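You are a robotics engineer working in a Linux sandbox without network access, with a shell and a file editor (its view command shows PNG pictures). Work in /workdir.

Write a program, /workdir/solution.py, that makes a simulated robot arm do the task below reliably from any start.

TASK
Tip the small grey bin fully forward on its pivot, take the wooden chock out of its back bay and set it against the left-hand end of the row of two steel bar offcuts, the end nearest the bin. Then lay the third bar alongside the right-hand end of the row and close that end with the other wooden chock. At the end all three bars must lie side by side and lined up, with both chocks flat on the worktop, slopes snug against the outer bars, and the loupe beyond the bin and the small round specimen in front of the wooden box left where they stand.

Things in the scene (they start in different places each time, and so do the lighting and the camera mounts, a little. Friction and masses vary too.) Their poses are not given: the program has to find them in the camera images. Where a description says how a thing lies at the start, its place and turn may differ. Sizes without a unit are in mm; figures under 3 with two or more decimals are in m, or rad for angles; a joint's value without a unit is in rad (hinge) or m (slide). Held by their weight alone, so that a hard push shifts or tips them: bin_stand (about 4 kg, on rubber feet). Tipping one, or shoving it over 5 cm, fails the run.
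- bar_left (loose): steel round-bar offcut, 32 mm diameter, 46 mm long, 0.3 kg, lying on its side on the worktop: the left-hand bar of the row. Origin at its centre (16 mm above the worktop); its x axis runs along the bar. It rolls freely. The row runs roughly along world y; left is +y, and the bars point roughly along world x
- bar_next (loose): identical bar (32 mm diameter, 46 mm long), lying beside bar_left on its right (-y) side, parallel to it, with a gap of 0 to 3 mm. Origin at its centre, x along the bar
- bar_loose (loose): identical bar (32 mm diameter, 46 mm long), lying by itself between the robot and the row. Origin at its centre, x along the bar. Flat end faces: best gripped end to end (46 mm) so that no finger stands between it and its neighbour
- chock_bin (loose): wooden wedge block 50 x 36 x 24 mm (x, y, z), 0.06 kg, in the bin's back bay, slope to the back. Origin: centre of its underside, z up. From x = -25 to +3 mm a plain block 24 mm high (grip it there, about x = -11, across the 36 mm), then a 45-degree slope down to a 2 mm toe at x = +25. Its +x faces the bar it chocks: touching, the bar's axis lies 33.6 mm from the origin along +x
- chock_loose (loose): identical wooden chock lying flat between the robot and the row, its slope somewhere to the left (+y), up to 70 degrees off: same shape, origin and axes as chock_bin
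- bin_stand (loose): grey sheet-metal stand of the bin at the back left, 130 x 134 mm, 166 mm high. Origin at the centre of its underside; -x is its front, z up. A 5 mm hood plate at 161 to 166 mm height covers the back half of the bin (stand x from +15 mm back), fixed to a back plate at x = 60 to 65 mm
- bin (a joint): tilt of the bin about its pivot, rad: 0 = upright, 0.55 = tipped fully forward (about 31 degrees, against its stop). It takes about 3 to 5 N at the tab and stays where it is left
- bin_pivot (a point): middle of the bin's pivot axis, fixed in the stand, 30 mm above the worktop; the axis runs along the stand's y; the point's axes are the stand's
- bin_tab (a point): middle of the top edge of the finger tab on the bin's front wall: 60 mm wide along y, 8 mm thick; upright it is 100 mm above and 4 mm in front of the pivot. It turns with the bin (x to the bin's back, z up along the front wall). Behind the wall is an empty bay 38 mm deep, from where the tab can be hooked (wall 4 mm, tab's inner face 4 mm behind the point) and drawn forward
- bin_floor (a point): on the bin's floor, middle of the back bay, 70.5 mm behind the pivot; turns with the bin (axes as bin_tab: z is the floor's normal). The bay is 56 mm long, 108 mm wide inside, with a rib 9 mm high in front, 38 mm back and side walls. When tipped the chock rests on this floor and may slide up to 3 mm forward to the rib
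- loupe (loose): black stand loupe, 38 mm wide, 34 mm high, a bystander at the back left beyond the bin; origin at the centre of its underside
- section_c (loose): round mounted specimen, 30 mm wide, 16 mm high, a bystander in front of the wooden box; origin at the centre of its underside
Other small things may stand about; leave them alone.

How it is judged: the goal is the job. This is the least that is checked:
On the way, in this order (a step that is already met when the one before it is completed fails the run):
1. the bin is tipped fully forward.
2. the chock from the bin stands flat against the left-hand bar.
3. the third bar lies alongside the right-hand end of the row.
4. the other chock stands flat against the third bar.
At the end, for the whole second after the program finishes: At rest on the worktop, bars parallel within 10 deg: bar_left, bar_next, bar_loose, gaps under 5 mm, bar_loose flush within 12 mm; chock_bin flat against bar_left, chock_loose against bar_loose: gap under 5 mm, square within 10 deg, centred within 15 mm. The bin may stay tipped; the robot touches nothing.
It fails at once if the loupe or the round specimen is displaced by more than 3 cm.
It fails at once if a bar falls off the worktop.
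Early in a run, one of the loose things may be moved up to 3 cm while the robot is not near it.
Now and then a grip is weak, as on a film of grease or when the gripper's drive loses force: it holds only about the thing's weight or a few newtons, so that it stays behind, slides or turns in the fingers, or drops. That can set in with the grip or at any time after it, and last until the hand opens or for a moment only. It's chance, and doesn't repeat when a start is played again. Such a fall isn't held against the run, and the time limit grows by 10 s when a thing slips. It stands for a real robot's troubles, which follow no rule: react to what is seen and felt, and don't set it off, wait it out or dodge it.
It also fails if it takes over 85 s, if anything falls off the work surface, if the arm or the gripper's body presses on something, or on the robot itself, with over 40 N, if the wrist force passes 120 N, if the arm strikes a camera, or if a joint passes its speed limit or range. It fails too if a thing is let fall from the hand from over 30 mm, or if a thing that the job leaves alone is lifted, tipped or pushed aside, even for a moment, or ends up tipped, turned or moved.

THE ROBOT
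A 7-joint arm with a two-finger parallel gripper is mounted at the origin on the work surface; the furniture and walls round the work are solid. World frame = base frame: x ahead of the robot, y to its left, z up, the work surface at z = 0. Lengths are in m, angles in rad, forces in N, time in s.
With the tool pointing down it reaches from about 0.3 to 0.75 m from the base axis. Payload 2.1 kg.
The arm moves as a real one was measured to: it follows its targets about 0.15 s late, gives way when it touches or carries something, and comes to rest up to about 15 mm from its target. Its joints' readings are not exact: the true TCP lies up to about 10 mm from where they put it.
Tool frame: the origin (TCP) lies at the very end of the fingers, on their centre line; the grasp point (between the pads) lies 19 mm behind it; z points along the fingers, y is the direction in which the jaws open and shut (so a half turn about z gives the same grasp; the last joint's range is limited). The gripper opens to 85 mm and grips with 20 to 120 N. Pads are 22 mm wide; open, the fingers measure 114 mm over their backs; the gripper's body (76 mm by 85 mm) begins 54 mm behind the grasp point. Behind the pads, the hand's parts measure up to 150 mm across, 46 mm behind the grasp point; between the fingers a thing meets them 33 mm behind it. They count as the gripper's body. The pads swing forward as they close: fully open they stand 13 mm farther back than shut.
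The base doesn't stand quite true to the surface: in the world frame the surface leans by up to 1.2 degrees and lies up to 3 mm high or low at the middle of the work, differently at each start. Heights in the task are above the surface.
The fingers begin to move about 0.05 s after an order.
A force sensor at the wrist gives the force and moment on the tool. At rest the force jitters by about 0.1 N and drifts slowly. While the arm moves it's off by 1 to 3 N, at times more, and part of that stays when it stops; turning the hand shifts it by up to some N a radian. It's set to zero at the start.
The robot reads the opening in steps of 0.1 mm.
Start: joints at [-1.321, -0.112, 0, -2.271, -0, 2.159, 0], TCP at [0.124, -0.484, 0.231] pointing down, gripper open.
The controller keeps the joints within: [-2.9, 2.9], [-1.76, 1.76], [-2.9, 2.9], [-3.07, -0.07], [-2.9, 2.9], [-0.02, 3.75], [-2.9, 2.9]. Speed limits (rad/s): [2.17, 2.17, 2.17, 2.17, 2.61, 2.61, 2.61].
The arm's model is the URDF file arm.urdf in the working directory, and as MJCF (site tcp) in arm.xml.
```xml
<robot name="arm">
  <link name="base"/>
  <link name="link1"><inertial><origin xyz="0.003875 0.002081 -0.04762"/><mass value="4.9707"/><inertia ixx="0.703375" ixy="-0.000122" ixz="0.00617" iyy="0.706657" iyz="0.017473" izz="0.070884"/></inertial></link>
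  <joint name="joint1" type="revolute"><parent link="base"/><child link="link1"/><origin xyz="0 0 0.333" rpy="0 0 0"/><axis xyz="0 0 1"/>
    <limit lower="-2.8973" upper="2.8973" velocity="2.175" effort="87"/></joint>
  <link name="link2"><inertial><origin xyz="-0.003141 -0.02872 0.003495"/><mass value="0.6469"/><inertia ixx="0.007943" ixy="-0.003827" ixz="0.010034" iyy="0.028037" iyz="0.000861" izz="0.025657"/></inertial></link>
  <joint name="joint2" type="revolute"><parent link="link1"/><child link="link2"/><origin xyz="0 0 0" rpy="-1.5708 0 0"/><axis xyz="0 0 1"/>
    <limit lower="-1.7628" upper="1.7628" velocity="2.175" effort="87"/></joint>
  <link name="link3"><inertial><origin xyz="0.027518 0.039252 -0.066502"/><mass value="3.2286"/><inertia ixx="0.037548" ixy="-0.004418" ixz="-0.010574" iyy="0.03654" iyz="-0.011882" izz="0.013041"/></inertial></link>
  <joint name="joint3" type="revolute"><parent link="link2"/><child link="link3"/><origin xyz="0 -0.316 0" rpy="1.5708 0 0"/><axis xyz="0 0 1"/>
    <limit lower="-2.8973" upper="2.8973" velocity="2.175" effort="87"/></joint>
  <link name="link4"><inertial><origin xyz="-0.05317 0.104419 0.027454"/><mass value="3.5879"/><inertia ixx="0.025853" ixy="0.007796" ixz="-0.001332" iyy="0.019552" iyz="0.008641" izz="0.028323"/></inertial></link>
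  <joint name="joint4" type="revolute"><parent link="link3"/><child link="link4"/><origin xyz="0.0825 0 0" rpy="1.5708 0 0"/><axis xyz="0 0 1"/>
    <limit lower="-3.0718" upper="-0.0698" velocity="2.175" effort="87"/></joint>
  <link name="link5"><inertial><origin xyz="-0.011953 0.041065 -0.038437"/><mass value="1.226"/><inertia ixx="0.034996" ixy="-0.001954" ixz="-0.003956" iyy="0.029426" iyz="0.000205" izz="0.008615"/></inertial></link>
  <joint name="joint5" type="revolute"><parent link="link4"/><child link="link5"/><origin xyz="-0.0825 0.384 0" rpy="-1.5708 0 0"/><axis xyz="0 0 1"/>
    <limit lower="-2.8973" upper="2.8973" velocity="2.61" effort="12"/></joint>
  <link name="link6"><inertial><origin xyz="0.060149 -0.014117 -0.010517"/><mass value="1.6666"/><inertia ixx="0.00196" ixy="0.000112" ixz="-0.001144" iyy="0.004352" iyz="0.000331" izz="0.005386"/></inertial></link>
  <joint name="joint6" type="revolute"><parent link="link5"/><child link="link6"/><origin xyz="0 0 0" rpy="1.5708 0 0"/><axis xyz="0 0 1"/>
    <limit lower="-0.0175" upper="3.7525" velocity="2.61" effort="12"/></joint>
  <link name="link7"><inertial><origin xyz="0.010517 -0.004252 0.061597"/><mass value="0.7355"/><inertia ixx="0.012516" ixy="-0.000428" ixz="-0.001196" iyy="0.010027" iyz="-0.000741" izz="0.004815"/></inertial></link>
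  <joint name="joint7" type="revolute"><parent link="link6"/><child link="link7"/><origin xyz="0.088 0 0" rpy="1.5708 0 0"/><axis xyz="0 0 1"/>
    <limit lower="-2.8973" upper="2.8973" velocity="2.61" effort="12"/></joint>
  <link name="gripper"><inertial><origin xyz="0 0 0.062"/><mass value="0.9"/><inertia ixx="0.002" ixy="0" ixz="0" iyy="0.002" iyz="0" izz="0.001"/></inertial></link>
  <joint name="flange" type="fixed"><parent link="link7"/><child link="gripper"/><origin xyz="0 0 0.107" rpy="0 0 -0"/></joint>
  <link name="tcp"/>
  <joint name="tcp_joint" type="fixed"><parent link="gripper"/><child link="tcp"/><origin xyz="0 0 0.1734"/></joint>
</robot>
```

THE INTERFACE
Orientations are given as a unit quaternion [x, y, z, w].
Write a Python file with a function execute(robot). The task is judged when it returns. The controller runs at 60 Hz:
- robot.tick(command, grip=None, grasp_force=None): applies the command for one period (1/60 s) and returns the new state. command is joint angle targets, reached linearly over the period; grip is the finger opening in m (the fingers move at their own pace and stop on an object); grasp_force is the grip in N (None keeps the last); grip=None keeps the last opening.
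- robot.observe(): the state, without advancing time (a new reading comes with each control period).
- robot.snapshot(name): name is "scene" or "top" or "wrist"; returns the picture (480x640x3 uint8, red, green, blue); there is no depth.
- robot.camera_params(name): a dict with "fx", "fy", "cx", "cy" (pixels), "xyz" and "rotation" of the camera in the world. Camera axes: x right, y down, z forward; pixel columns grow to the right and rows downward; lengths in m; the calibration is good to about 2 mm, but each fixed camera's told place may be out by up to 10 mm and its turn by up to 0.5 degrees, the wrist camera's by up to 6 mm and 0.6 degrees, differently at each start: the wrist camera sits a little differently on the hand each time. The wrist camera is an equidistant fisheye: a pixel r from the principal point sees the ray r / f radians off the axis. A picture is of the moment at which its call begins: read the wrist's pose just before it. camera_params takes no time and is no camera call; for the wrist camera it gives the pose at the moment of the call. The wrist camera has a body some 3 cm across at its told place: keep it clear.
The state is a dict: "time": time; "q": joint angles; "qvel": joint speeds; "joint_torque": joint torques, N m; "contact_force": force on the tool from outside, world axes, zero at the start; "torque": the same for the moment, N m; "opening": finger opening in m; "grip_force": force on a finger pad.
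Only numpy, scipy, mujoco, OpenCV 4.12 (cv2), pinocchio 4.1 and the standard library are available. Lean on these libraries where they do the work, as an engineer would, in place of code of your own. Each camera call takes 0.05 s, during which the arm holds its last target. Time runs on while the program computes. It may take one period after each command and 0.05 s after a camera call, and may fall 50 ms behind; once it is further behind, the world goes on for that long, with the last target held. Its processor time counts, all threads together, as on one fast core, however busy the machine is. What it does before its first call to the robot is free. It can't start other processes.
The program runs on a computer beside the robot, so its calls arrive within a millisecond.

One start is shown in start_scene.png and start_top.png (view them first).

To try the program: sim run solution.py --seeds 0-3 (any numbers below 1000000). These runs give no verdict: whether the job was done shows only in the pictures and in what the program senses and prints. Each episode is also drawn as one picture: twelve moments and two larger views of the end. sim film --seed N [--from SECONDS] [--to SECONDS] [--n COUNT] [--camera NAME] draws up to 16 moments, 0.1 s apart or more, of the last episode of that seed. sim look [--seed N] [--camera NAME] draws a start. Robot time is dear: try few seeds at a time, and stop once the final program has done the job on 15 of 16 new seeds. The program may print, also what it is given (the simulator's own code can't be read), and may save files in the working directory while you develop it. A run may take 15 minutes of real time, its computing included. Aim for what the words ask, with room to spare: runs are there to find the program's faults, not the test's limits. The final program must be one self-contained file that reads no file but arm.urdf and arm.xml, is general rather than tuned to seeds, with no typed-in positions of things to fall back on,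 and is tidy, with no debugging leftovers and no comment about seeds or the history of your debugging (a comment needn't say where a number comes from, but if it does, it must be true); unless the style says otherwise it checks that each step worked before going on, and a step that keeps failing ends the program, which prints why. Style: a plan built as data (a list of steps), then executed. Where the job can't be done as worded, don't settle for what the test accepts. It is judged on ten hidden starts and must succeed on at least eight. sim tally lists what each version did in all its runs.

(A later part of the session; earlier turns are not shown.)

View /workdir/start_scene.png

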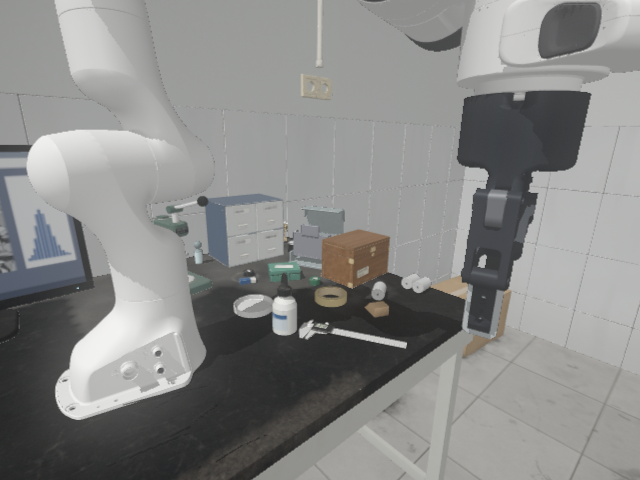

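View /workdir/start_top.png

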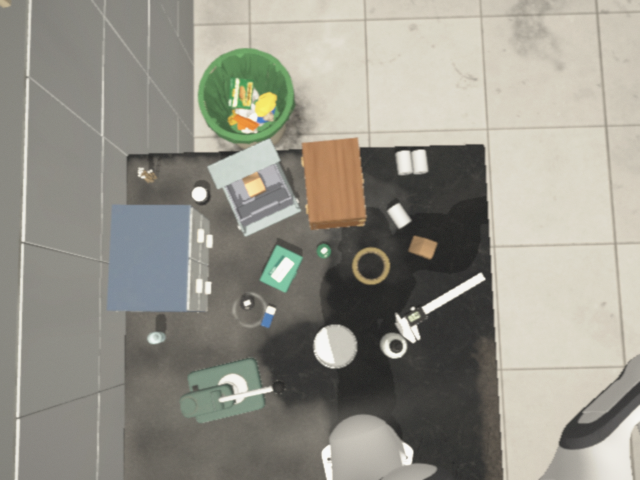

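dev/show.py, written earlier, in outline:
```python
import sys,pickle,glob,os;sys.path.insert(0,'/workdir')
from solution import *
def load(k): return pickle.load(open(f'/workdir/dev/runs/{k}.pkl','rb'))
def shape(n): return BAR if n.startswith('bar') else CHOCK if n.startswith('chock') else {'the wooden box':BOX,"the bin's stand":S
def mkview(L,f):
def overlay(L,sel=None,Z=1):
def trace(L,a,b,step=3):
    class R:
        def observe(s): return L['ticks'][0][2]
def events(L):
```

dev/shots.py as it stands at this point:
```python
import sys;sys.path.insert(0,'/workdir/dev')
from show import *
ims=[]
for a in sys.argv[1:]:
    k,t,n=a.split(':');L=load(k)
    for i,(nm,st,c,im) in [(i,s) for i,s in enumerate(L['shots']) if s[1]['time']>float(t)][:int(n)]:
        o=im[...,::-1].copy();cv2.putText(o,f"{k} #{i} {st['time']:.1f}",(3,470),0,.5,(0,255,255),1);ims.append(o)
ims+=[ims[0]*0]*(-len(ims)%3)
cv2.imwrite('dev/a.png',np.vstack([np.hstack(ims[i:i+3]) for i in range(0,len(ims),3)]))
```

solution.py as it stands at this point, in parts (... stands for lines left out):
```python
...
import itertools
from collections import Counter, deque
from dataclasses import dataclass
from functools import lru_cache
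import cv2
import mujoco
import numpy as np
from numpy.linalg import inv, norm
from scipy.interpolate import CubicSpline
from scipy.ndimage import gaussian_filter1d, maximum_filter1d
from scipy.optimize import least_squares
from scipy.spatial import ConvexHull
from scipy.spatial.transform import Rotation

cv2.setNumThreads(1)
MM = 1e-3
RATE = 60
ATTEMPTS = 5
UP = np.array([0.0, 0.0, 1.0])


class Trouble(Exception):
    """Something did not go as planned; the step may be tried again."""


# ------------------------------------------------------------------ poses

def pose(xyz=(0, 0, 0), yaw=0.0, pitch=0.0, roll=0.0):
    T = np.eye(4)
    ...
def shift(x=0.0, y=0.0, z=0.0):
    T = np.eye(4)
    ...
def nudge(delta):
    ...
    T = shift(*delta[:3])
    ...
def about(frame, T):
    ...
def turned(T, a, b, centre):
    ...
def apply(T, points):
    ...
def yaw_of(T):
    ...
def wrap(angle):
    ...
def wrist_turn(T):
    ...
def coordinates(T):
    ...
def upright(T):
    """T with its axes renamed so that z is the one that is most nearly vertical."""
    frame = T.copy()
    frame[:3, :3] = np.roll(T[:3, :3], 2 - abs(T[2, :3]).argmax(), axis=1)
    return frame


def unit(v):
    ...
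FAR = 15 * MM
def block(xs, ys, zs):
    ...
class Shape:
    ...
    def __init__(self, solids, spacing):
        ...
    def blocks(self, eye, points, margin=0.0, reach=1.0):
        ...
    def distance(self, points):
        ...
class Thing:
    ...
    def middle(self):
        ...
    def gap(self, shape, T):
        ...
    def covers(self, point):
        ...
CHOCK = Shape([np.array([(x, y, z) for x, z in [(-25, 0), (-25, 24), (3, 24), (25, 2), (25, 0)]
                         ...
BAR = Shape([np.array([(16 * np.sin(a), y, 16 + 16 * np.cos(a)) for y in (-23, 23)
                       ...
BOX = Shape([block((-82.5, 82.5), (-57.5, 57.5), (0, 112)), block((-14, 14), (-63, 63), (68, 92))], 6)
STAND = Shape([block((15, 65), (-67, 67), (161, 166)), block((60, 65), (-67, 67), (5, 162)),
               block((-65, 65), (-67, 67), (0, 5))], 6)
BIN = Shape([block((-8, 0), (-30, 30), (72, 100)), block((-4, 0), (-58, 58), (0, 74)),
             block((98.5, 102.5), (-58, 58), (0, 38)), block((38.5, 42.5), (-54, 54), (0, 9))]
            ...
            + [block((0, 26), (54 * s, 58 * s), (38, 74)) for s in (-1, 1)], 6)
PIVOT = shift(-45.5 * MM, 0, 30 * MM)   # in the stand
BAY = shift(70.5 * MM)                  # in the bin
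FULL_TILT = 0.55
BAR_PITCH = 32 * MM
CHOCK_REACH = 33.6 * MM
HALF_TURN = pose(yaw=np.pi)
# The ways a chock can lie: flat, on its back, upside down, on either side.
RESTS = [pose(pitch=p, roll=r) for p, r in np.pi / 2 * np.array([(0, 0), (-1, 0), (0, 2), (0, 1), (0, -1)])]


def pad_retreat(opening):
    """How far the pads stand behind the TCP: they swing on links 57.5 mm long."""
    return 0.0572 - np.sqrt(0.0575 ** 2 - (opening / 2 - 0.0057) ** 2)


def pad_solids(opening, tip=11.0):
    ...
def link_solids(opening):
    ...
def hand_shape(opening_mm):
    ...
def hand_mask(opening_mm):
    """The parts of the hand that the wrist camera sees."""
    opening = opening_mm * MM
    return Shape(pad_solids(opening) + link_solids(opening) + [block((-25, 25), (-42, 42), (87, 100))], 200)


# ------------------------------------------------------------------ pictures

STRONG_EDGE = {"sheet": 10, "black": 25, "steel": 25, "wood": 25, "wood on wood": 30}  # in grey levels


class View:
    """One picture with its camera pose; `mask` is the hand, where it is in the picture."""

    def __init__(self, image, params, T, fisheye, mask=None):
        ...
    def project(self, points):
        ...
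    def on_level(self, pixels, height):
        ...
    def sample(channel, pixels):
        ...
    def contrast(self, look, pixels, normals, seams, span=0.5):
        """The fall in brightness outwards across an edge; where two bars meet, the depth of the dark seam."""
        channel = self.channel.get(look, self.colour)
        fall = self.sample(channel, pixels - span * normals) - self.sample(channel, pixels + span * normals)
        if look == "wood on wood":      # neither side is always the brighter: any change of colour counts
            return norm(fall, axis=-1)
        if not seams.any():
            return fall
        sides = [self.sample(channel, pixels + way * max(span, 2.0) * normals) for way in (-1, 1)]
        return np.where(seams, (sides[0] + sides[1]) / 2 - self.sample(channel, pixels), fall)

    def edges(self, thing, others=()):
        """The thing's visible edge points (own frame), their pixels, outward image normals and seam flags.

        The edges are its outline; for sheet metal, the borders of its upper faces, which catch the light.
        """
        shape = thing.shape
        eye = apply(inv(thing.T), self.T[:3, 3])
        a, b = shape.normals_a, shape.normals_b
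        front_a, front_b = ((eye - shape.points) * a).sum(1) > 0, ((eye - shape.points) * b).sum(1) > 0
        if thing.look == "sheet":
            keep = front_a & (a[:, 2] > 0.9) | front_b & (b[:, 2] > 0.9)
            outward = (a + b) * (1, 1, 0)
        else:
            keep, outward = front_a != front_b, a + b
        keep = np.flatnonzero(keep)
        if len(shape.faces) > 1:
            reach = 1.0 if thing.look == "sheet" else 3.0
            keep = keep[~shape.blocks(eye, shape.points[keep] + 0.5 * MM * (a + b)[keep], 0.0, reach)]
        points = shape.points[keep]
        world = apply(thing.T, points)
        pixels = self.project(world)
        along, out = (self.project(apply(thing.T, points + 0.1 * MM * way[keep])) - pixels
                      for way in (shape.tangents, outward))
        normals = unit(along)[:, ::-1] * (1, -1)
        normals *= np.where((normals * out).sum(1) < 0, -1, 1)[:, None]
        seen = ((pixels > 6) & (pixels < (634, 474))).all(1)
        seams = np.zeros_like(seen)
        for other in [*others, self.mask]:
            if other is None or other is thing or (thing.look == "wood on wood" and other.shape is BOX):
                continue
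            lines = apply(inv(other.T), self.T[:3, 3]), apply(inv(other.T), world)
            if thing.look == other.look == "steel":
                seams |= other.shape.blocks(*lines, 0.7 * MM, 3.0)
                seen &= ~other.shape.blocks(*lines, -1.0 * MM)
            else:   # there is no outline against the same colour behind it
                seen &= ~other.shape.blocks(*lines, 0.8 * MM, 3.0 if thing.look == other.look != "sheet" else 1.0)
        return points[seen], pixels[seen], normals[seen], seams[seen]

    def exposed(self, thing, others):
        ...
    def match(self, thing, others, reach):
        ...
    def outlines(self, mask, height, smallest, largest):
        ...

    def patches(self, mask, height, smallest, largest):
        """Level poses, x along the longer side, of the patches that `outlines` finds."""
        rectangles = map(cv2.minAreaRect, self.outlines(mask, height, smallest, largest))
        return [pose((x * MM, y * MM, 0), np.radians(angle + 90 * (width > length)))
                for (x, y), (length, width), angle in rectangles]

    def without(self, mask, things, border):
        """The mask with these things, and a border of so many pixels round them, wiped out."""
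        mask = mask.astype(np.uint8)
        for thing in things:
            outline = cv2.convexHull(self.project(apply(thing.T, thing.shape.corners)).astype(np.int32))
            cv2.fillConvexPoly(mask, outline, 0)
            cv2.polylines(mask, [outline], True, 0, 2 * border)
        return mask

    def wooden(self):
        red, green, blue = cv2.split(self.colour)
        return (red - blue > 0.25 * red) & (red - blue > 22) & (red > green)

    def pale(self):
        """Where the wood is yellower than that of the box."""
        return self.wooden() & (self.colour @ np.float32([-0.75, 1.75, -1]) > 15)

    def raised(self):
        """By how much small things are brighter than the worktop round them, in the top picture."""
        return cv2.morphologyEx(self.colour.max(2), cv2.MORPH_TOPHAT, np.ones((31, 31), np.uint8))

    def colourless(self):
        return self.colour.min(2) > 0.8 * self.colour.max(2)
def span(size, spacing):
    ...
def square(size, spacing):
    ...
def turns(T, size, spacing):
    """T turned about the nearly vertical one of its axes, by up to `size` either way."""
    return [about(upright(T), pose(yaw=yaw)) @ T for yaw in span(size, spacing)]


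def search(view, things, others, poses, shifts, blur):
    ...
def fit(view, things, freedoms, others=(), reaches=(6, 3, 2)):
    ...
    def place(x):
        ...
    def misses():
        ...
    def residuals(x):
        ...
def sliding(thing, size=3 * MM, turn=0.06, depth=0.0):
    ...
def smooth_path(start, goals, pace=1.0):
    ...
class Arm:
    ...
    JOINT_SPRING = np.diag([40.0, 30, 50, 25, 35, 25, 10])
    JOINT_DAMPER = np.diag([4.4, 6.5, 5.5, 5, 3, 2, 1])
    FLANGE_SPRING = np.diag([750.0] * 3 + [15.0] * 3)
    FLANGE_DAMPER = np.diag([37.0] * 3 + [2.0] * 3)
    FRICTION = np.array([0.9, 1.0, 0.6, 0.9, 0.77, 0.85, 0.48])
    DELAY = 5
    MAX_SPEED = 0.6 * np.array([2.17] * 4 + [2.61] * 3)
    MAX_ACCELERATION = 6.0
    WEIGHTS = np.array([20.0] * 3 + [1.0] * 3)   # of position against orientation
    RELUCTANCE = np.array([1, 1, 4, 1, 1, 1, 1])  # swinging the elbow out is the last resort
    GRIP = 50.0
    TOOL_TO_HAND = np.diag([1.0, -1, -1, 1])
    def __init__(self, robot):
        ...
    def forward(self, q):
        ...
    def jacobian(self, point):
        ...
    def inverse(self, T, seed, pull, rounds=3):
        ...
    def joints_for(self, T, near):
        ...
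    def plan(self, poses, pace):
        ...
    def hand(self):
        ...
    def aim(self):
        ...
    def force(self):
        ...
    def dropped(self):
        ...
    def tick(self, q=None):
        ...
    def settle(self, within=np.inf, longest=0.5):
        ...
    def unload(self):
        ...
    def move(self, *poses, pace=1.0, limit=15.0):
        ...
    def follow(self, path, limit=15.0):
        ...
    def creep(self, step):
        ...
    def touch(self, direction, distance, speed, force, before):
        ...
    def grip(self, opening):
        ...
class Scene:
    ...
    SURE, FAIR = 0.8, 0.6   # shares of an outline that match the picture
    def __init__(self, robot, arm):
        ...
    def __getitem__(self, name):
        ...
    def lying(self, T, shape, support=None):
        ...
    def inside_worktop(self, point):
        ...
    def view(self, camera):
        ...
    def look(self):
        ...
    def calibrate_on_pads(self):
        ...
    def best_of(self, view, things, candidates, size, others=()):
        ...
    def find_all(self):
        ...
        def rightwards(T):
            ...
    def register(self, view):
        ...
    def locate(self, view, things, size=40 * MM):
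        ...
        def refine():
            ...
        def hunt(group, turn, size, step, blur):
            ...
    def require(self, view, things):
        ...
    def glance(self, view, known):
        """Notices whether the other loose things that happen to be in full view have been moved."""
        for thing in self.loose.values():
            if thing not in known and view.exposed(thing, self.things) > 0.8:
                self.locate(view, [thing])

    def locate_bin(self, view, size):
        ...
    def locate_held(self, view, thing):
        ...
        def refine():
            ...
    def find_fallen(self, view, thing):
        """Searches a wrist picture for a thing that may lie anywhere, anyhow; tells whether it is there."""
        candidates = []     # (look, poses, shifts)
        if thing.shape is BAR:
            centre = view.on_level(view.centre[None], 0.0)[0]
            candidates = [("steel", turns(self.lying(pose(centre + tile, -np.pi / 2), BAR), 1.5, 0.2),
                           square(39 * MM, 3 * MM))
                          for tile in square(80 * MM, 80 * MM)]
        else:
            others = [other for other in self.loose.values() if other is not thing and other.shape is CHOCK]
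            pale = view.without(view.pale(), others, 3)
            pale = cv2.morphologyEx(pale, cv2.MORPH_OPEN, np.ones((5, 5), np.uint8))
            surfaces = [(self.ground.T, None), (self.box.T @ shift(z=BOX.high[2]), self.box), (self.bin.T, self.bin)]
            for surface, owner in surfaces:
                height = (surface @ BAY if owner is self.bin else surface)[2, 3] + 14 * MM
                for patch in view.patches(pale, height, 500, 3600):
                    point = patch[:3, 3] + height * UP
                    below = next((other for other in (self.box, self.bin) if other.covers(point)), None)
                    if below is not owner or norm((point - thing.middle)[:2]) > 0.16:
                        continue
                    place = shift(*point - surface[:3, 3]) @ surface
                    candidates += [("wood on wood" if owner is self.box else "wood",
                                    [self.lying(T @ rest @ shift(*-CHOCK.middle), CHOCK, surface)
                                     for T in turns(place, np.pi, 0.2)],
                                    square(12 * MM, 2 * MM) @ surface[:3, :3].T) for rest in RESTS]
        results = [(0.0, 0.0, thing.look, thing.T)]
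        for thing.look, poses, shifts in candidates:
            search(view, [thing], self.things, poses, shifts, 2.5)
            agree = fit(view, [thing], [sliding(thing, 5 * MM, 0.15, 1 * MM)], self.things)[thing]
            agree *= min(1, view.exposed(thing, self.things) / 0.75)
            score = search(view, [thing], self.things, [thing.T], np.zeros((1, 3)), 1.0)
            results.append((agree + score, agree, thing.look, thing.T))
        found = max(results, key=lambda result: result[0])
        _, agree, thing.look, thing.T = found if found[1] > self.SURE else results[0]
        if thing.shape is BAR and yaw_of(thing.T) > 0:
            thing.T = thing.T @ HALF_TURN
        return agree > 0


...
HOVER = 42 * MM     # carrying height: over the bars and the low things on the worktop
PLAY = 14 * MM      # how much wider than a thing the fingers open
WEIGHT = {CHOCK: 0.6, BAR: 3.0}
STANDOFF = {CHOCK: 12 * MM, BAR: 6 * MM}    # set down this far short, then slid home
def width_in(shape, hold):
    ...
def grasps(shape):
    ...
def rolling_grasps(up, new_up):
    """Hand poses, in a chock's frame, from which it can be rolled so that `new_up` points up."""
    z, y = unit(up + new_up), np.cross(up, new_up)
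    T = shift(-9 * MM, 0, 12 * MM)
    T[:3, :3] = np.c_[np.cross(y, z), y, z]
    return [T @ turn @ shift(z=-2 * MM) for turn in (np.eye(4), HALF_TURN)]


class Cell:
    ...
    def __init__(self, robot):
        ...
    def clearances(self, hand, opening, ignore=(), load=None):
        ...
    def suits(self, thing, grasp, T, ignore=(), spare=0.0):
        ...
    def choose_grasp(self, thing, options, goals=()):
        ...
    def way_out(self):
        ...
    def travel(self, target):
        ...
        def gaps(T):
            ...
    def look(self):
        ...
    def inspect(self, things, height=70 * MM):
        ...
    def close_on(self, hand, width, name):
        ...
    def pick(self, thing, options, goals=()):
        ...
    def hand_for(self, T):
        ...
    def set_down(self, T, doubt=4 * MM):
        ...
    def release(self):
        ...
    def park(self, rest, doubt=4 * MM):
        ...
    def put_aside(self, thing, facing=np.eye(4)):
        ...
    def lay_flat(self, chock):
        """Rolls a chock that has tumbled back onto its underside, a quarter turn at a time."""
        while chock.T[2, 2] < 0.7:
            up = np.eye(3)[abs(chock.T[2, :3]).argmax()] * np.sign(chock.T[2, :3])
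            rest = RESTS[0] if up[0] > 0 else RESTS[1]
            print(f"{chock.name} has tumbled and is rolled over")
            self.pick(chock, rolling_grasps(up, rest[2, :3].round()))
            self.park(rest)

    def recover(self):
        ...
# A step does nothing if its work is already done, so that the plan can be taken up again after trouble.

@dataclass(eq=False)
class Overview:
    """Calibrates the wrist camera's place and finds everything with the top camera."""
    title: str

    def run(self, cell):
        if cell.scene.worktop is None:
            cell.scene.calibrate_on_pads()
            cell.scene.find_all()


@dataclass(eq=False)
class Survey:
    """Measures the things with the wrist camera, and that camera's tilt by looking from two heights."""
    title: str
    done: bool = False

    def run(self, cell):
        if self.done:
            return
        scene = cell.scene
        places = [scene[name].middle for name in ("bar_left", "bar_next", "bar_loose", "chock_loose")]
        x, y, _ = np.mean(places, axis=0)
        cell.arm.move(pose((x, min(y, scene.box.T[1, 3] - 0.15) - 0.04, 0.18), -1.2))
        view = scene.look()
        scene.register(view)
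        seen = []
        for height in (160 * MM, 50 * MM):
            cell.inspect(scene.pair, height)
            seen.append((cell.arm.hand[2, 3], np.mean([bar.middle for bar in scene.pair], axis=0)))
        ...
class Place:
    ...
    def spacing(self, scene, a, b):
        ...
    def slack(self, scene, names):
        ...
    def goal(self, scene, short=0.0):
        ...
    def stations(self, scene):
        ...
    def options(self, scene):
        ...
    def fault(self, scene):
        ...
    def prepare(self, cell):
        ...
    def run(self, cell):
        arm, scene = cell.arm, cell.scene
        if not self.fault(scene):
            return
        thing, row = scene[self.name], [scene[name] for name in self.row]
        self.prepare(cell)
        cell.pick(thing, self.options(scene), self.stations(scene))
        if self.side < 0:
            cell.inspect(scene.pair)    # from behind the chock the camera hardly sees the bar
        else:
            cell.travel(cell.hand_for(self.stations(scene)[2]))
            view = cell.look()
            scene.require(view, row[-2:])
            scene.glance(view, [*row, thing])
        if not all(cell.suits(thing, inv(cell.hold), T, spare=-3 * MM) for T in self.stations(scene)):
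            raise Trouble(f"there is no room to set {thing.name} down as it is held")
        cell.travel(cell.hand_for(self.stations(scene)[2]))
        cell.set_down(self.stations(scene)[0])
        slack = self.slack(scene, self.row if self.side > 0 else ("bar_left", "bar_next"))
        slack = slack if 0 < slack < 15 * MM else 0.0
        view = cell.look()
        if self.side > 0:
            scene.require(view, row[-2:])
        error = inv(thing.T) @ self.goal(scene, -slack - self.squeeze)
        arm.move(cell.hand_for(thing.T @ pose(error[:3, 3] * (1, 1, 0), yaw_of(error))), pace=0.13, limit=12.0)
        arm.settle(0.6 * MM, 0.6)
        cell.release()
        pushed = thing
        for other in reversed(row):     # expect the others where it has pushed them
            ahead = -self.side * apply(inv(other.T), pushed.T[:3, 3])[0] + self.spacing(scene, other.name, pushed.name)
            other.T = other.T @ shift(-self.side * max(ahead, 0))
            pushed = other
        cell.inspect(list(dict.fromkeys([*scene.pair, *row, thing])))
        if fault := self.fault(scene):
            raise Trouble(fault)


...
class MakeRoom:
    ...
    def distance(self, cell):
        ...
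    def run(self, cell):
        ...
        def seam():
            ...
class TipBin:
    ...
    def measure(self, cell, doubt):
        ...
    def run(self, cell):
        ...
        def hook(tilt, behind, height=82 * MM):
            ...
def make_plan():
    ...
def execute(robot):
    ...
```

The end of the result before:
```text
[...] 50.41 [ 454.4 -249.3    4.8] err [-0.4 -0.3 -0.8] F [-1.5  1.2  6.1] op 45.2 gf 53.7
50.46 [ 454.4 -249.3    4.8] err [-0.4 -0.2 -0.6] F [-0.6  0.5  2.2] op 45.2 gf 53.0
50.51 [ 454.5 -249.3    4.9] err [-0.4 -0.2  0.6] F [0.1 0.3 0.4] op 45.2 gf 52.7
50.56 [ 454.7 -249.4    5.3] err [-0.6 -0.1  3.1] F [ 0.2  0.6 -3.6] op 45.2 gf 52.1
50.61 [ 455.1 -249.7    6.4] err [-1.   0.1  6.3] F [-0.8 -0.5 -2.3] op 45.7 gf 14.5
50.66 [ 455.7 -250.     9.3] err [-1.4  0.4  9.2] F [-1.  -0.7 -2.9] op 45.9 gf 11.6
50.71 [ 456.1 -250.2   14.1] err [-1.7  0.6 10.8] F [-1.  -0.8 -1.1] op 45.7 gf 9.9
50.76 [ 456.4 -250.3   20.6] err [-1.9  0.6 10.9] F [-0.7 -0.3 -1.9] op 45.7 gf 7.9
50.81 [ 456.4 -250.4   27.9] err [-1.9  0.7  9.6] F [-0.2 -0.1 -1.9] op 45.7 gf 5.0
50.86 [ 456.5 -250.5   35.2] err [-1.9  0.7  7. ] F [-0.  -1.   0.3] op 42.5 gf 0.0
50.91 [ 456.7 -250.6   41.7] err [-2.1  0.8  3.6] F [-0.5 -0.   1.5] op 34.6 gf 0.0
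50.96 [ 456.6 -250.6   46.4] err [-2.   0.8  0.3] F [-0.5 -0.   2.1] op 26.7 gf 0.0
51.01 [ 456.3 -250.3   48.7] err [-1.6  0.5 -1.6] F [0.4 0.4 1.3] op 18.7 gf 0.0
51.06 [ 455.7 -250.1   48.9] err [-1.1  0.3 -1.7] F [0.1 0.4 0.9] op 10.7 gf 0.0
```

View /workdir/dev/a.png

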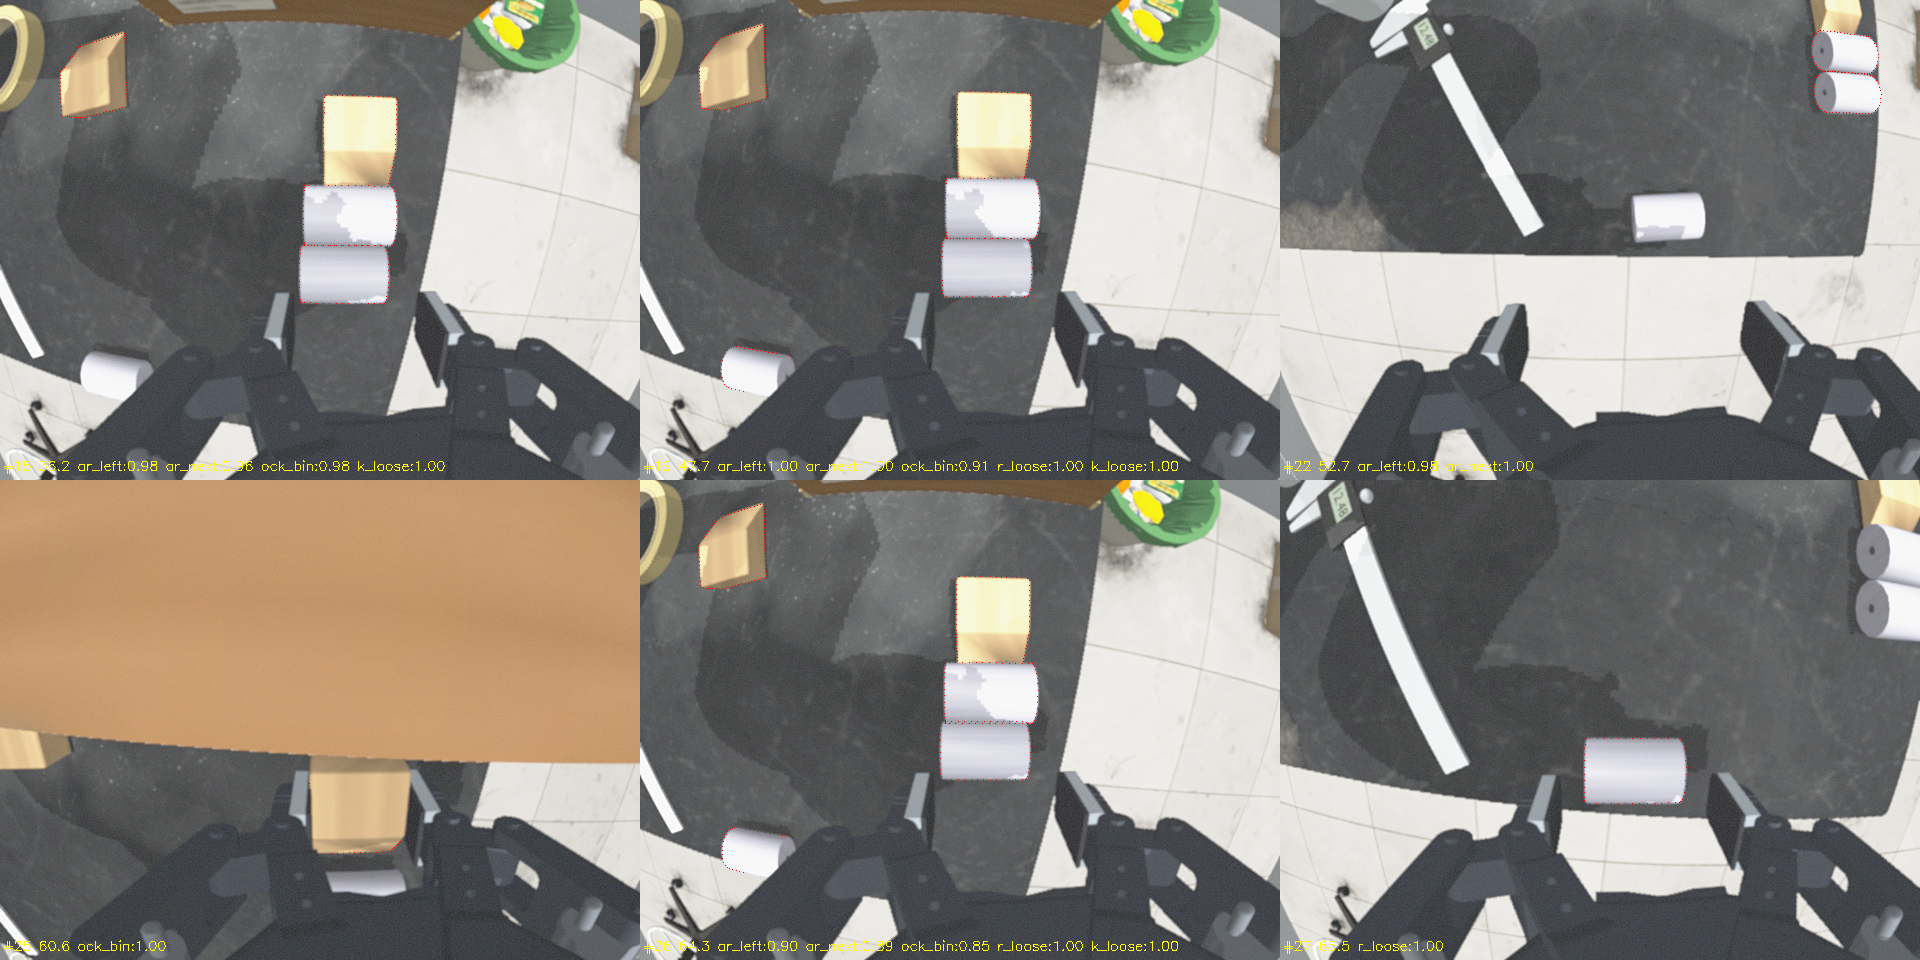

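```bash
cd /workdir && python3 - <<'E'
s=open('solution.py').read()
def rep(a,b,n=1):
    global s
    assert s.count(a)==n,(s.count(a),a)
    s=s.replace(a,b)
rep('''                self.locate(view, [thing])
''','''                before = thing.T
                self.locate(view, [thing])
                if norm((thing.T - before)[:3, 3]) < 6 * MM:    # a glance is no better than that
                    thing.T = before
''')
rep('''# The ways a chock can lie: flat, on its back, upside down, on either side.
RESTS = [pose(pitch=p, roll=r) for p, r in np.pi / 2 * np.array([(0, 0), (-1, 0), (0, 2), (0, 1), (0, -1)])]
''','''# The ways a chock can lie, and the way in which it is put down next to get it flat again.
FLAT, ON_BACK, ON_SLOPE = np.eye(4), pose(pitch=-np.pi / 2), pose(pitch=0.75 * np.pi)
RESTS = [(FLAT, None), (ON_BACK, FLAT), (ON_SLOPE, pose(pitch=0.65)),
         *((pose(roll=roll), ON_BACK) for roll in (np.pi, np.pi / 2, -np.pi / 2))]
''')
rep('''    """T with its axes renamed so that z is the one that is most nearly vertical."""
    frame = T.copy()
    frame[:3, :3] = np.roll(T[:3, :3], 2 - abs(T[2, :3]).argmax(), axis=1)
    return frame
''','''    """A frame at T whose z is the normal of the surface that a thing at T lies on."""
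    normal = T[:3, :3] @ UNDERSIDES[(UNDERSIDES @ T[2, :3] * (1, 1, 1, 1, 1, 1, 0.9)).argmax()]
    return turned(T, T[:3, 2], normal, T[:3, 3]) if normal @ T[:3, 2] > -0.9 else T @ pose(roll=np.pi)
''')
rep('''UP = np.array([0.0, 0.0, 1.0])
''','''UP = np.array([0.0, 0.0, 1.0])
UNDERSIDES = np.vstack([np.eye(3), -np.eye(3), -np.sqrt([0.5, 0, 0.5])])
''')
open('dev/tmp.py','w').write(s)
E
grep -n "upright(" solution.py
```

```text
93:def upright(T):
402:    return [about(upright(T), pose(yaw=yaw)) @ T for yaw in span(size, spacing)]
478:    return [thing], upright(thing.T), (size, size, depth, 0, 0, turn)
720:        normal = upright(local)[:3, 2]
828:            together = things, upright(things[0].T), (3 * MM, 3 * MM, 2 * MM, 0, 0, 0)
833:                   square(size, step) @ upright(group[0].T)[:3, :3].T, blur)
835:        plane = upright(things[0].T)
```

```bash
cd /workdir && python3 - <<'E'
s=open('solution.py').read()
def rep(a,b,n=1):
    global s
    assert s.count(a)==n,(s.count(a),a)
    s=s.replace(a,b)
rep('''                self.locate(view, [thing])
''','''                before = thing.T
                self.locate(view, [thing])
                if norm((thing.T - before)[:3, 3]) < 6 * MM:    # a glance is no better than that
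                    thing.T = before
''')
rep('''# The ways a chock can lie: flat, on its back, upside down, on either side.
RESTS = [pose(pitch=p, roll=r) for p, r in np.pi / 2 * np.array([(0, 0), (-1, 0), (0, 2), (0, 1), (0, -1)])]
''','''FLAT, ON_BACK, ON_SLOPE, ON_TOE = (pose(pitch=np.radians(angle)) for angle in (0, -90, 135, 37))
# The ways a chock can lie, each with how it is put down next to get it flat. From its toe it topples flat.
RESTS = [(FLAT, FLAT), (ON_BACK, FLAT), (ON_SLOPE, ON_TOE),
         *((pose(roll=np.radians(angle)), ON_BACK) for angle in (180, 90, -90))]


def rest_of(T):
    """The entry of RESTS that is nearest to how a thing at T lies."""
    return max(RESTS, key=lambda entry: entry[0][2] @ T[2])


def upright(T):
    """A frame at T whose z is the normal of the surface that the thing lies on."""
    return T @ rest_of(T)[0].T
''')
rep('''def upright(T):
    """T with its axes renamed so that z is the one that is most nearly vertical."""
    frame = T.copy()
    frame[:3, :3] = np.roll(T[:3, :3], 2 - abs(T[2, :3]).argmax(), axis=1)
    return frame


''','')
rep('''    """T turned about the nearly vertical one of its axes, by up to `size` either way."""''','''    """T turned on the surface that it lies on, by up to `size` either way."""''')
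rep('''        normal = upright(local)[:3, 2]
        local = turned(local, normal * np.sign(normal[2]), UP, apply(local, shape.middle))''','''        local = turned(local, upright(local)[:3, 2], UP, apply(local, shape.middle))''')
rep('''"wood on wood": 30}''','''"mixed": 30}''')
rep('''        if look == "wood on wood":      # neither side is always the brighter: any change of colour counts''','''        if look == "mixed":     # a chock on the box, or showing its black underside: any change of colour counts''')
rep('''(thing.look == "wood on wood" and other.shape is BOX)''','''(other.shape is BOX and other.covers(thing.middle))''')
rep('''view.patches(pale, height, 500, 3600)''','''view.patches(pale, height, 250, 3600)''')
rep('''                    candidates += [("wood on wood" if owner is self.box else "wood",''','''                    candidates += [("wood" if rest is FLAT and owner is not self.box else "mixed",''')
rep('''square(12 * MM, 2 * MM) @ surface[:3, :3].T) for rest in RESTS]''','''square(21 * MM, 3 * MM) @ surface[:3, :3].T) for rest, _ in RESTS]''')
rep('''            agree *= min(1, view.exposed(thing, self.things) / 0.75)
''','''            agree *= min(1, view.exposed(thing, self.things) / 0.75)
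            agree *= thing.shape is BAR or view.coloured_like(thing)
''')
rep('''    def raised(self):''','''    def coloured_like(self, chock):
        """Whether the faces that the chock would turn to the camera are wooden, except for its underside."""
        eye = apply(inv(chock.T), self.T[:3, 3])
        for *normal, offset in CHOCK.faces[0]:
            centre = CHOCK.corners[abs(CHOCK.corners @ normal + offset) < 1e-5].mean(0)
            if unit(eye - centre) @ normal > 0.4 and normal[0] < 0.9:
                colour = self.sample(self.colour, self.project(apply(chock.T, centre[None])))[0]
                if (colour[0] - colour[2] > 20) != (normal[2] > -0.9):
                    return False
        return True

    def raised(self):''')
rep('''    z, y = unit(up + new_up), np.cross(up, new_up)''','''    z, y = unit(up + new_up), unit(np.cross(up, new_up))''')
rep('''        """Rolls a chock that has tumbled back onto its underside, a quarter turn at a time."""
        while chock.T[2, 2] < 0.7:
            up = np.eye(3)[abs(chock.T[2, :3]).argmax()] * np.sign(chock.T[2, :3])
            rest = RESTS[0] if up[0] > 0 else RESTS[1]
            print(f"{chock.name} has tumbled and is rolled over")
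            self.pick(chock, rolling_grasps(up, rest[2, :3].round()))
            self.park(rest)
''','''        """Rolls a chock that has tumbled back onto its underside, about a quarter turn at a time."""
        while rest_of(chock.T)[0] is not FLAT:
            rest, following = rest_of(chock.T)
            print(f"{chock.name} has tumbled and is rolled over")
            self.pick(chock, rolling_grasps(rest[2, :3], following[2, :3]))
            self.park(following)
''')
rep('''    def run(self, cell):
        arm, scene = cell.arm, cell.scene
        if not self.fault(scene):
            return
        thing, row = scene[self.name], [scene[name] for name in self.row]
        self.prepare(cell)
        cell.pick(thing, self.options(scene), self.stations(scene))
        if self.side < 0:''','''    def bring(self, cell):
        """Carries the held thing to the row and sets it down just short of its place."""
        scene = cell.scene
        thing, row = scene[self.name], [scene[name] for name in self.row]
        if self.side < 0:''')
rep('''        cell.set_down(self.stations(scene)[0])
        slack =''','''        cell.set_down(self.stations(scene)[0])

    def run(self, cell):
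        arm, scene = cell.arm, cell.scene
        if not self.fault(scene):
            return
        thing, row = scene[self.name], [scene[name] for name in self.row]
        self.prepare(cell)
        cell.pick(thing, self.options(scene), self.stations(scene))
        error = inv(self.goal(scene)) @ thing.T
        if norm(error[:3, 3]) > 15 * MM or np.trace(error[:3, :3]) < 2.95:     # else it need only be slid
            self.bring(cell)
        slack =''')
open('solution.py','w').write(s)
E
cat > dev/t12.py <<'E'
import sys,time;sys.path.insert(0,'/workdir/dev')
from show import *
for run,ks,guess in (('20766344',(9,12,13,14),(.55,.05)),('22315421',(10,11,12,13),(.58,-.03)),('21880249',(9,10),(.5,.2))):
  L=load(run)
  for k in ks:
    fs=[f for f in L['fits'] if f['shot']<=k];f=fs[-1];n,st,c,im=L['shots'][k]
    class R:
        def observe(s): return st
    H=Arm(R()).hand
    g=[f for f in fs if f['shot']>4][0];n0,st0,c0,_=L['shots'][g['shot']]
    def told(c):
        T=shift(*c['xyz']);T[:3,:3]=Rotation.from_quat(c['rotation']).as_matrix();return T
    g=[f for f in fs if 'the bin' in f['names']][-1]
    v=View(im,c,H@inv(g['mask'])@g['T'],True,Thing('hand',hand_mask(84),H))
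    sc=Scene(None,None)
    for t in sc.things: t.T=f['poses'].get(t.name,t.T)
    sc.ground.T=sc['chock_loose'].T.copy()
    c=sc['chock_bin'];c.T=shift(*guess,-1);t0=time.process_time();r=sc.find_fallen(v,c);dt=time.process_time()-t0
    print(k,r,f'{dt:.2f}',c.look,c.middle*1e3,np.round(c.T[2,:3],2),np.degrees(yaw_of(c.T)))
E
python3 dev/t12.py
```

```text
9 True 3.37 mixed [548.9   3.3 123.3] [-0.  0.  1.] -56.07754668548424
12 True 1.88 mixed [549.7   2.4 122.8] [-0.  0.  1.] -55.37178952415259
13 True 1.65 mixed [549.9   2.3 122.8] [-0.  0.  1.] -56.08900893690694
14 True 2.92 mixed [549.6   3.5 123.6] [-0.  0.  1.] -56.37011586830262
10 True 1.68 mixed [522.3 -37.6  12.4] [-0. -0. -1.] 90.29248570735827
11 False 0.01 wood [ 580.  -30. -988.] [0. 0. 1.] 0.0
12 False 0.01 wood [ 580.  -30. -988.] [0. 0. 1.] 0.0
13 True 2.61 mixed [522.2 -38.4  10.8] [-0.7 -0.  -0.7] 91.09740666750423
9 False 1.60 wood [ 500.  200. -988.] [0. 0. 1.] 0.0
10 True 1.46 wood [491.3 208.   59.9] [0.5 0.  0.9] 20.964727033089005
```

```bash
cd /workdir && python3 - <<'E'
import re
s=open('solution.py').read()
def rep(a,b,n=1):
    global s
    assert s.count(a)==n,(s.count(a),a)
    s=s.replace(a,b)
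a=s.index('    def coloured_like');b=s.index('    def raised(self)')
s=s[:a]+'''    def coloured_like(self, chock):
        """The share of the chock's image that has the colour it should: wood, but for the black underside."""
        whole = self.image_of(apply(chock.T, CHOCK.corners))
        black = self.image_of(apply(chock.T, CHOCK.corners * (1, 1, 0))) & (apply(inv(chock.T), self.T[:3, 3])[2] < 0)
        return (whole & ((self.channel["wood"] > 20) != black)).sum() / max(whole.sum(), 1)

'''+s[b:]
a=s.index('    def without');b=s.index('    def wooden(self)')
s=s[:a]+'''    def image_of(self, corners, border=0):
        """The pixels that a convex solid covers, with a border of so many pixels."""
        mask = np.zeros(self.colour.shape[:2], np.uint8)
        outline = cv2.convexHull(self.project(corners).round().astype(np.int32))
        cv2.fillConvexPoly(mask, outline, 1)
        return cv2.polylines(mask, [outline], True, 1, max(2 * border, 1)) > 0

    def without(self, mask, things, border):
        """The mask with these things wiped out."""
        for thing in things:
            mask = mask & ~self.image_of(apply(thing.T, thing.shape.corners), border)
        return mask

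'''+s[b:]
rep('''            agree *= thing.shape is BAR or view.coloured_like(thing)
            score = search(view, [thing], self.things, [thing.T], np.zeros((1, 3)), 1.0)
''','''            score = search(view, [thing], self.things, [thing.T], np.zeros((1, 3)), 1.0)
            score += 3 * view.coloured_like(thing) if thing.shape is CHOCK else 0
''')
rep('''            pale = view.without(view.pale(), others, 3)
            pale = cv2.morphologyEx(pale, cv2.MORPH_OPEN, np.ones((5, 5), np.uint8))
''','''            wood = view.without(view.pale() | view.without(view.wooden(), [self.box], 5), others, 3)
            wood = cv2.morphologyEx(wood.astype(np.uint8), cv2.MORPH_OPEN, np.ones((5, 5), np.uint8))
''')
rep('view.patches(pale, height','view.patches(wood, height')
open('solution.py','w').write(s)
E
python3 dev/t12.py
```

```text
9 True 2.77 mixed [548.9   3.3 123.3] [-0.  0.  1.] -56.0734186272952
12 True 1.72 mixed [549.7   2.4 122.8] [-0.  0.  1.] -55.338045926475644
13 True 1.35 mixed [549.9   2.3 122.8] [-0.  0.  1.] -56.08900893690694
14 True 2.78 mixed [549.6   3.5 123.7] [-0.  0.  1.] -56.43237762645224
10 True 1.86 mixed [522.3 -37.6  12.4] [-0. -0. -1.] 90.31892765517891
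11 True 1.32 mixed [522.1 -37.4  10.7] [-0.7 -0.  -0.7] 90.6358684246555
12 False 1.33 wood [ 580.  -30. -988.] [0. 0. 1.] 0.0
13 True 2.29 mixed [522.2 -38.5  10.9] [-0.7 -0.  -0.7] 91.1456785327367
9 False 1.55 wood [ 500.  200. -988.] [0. 0. 1.] 0.0
10 True 1.30 wood [491.3 208.   59.9] [0.5 0.  0.9] 20.94683545831588
```

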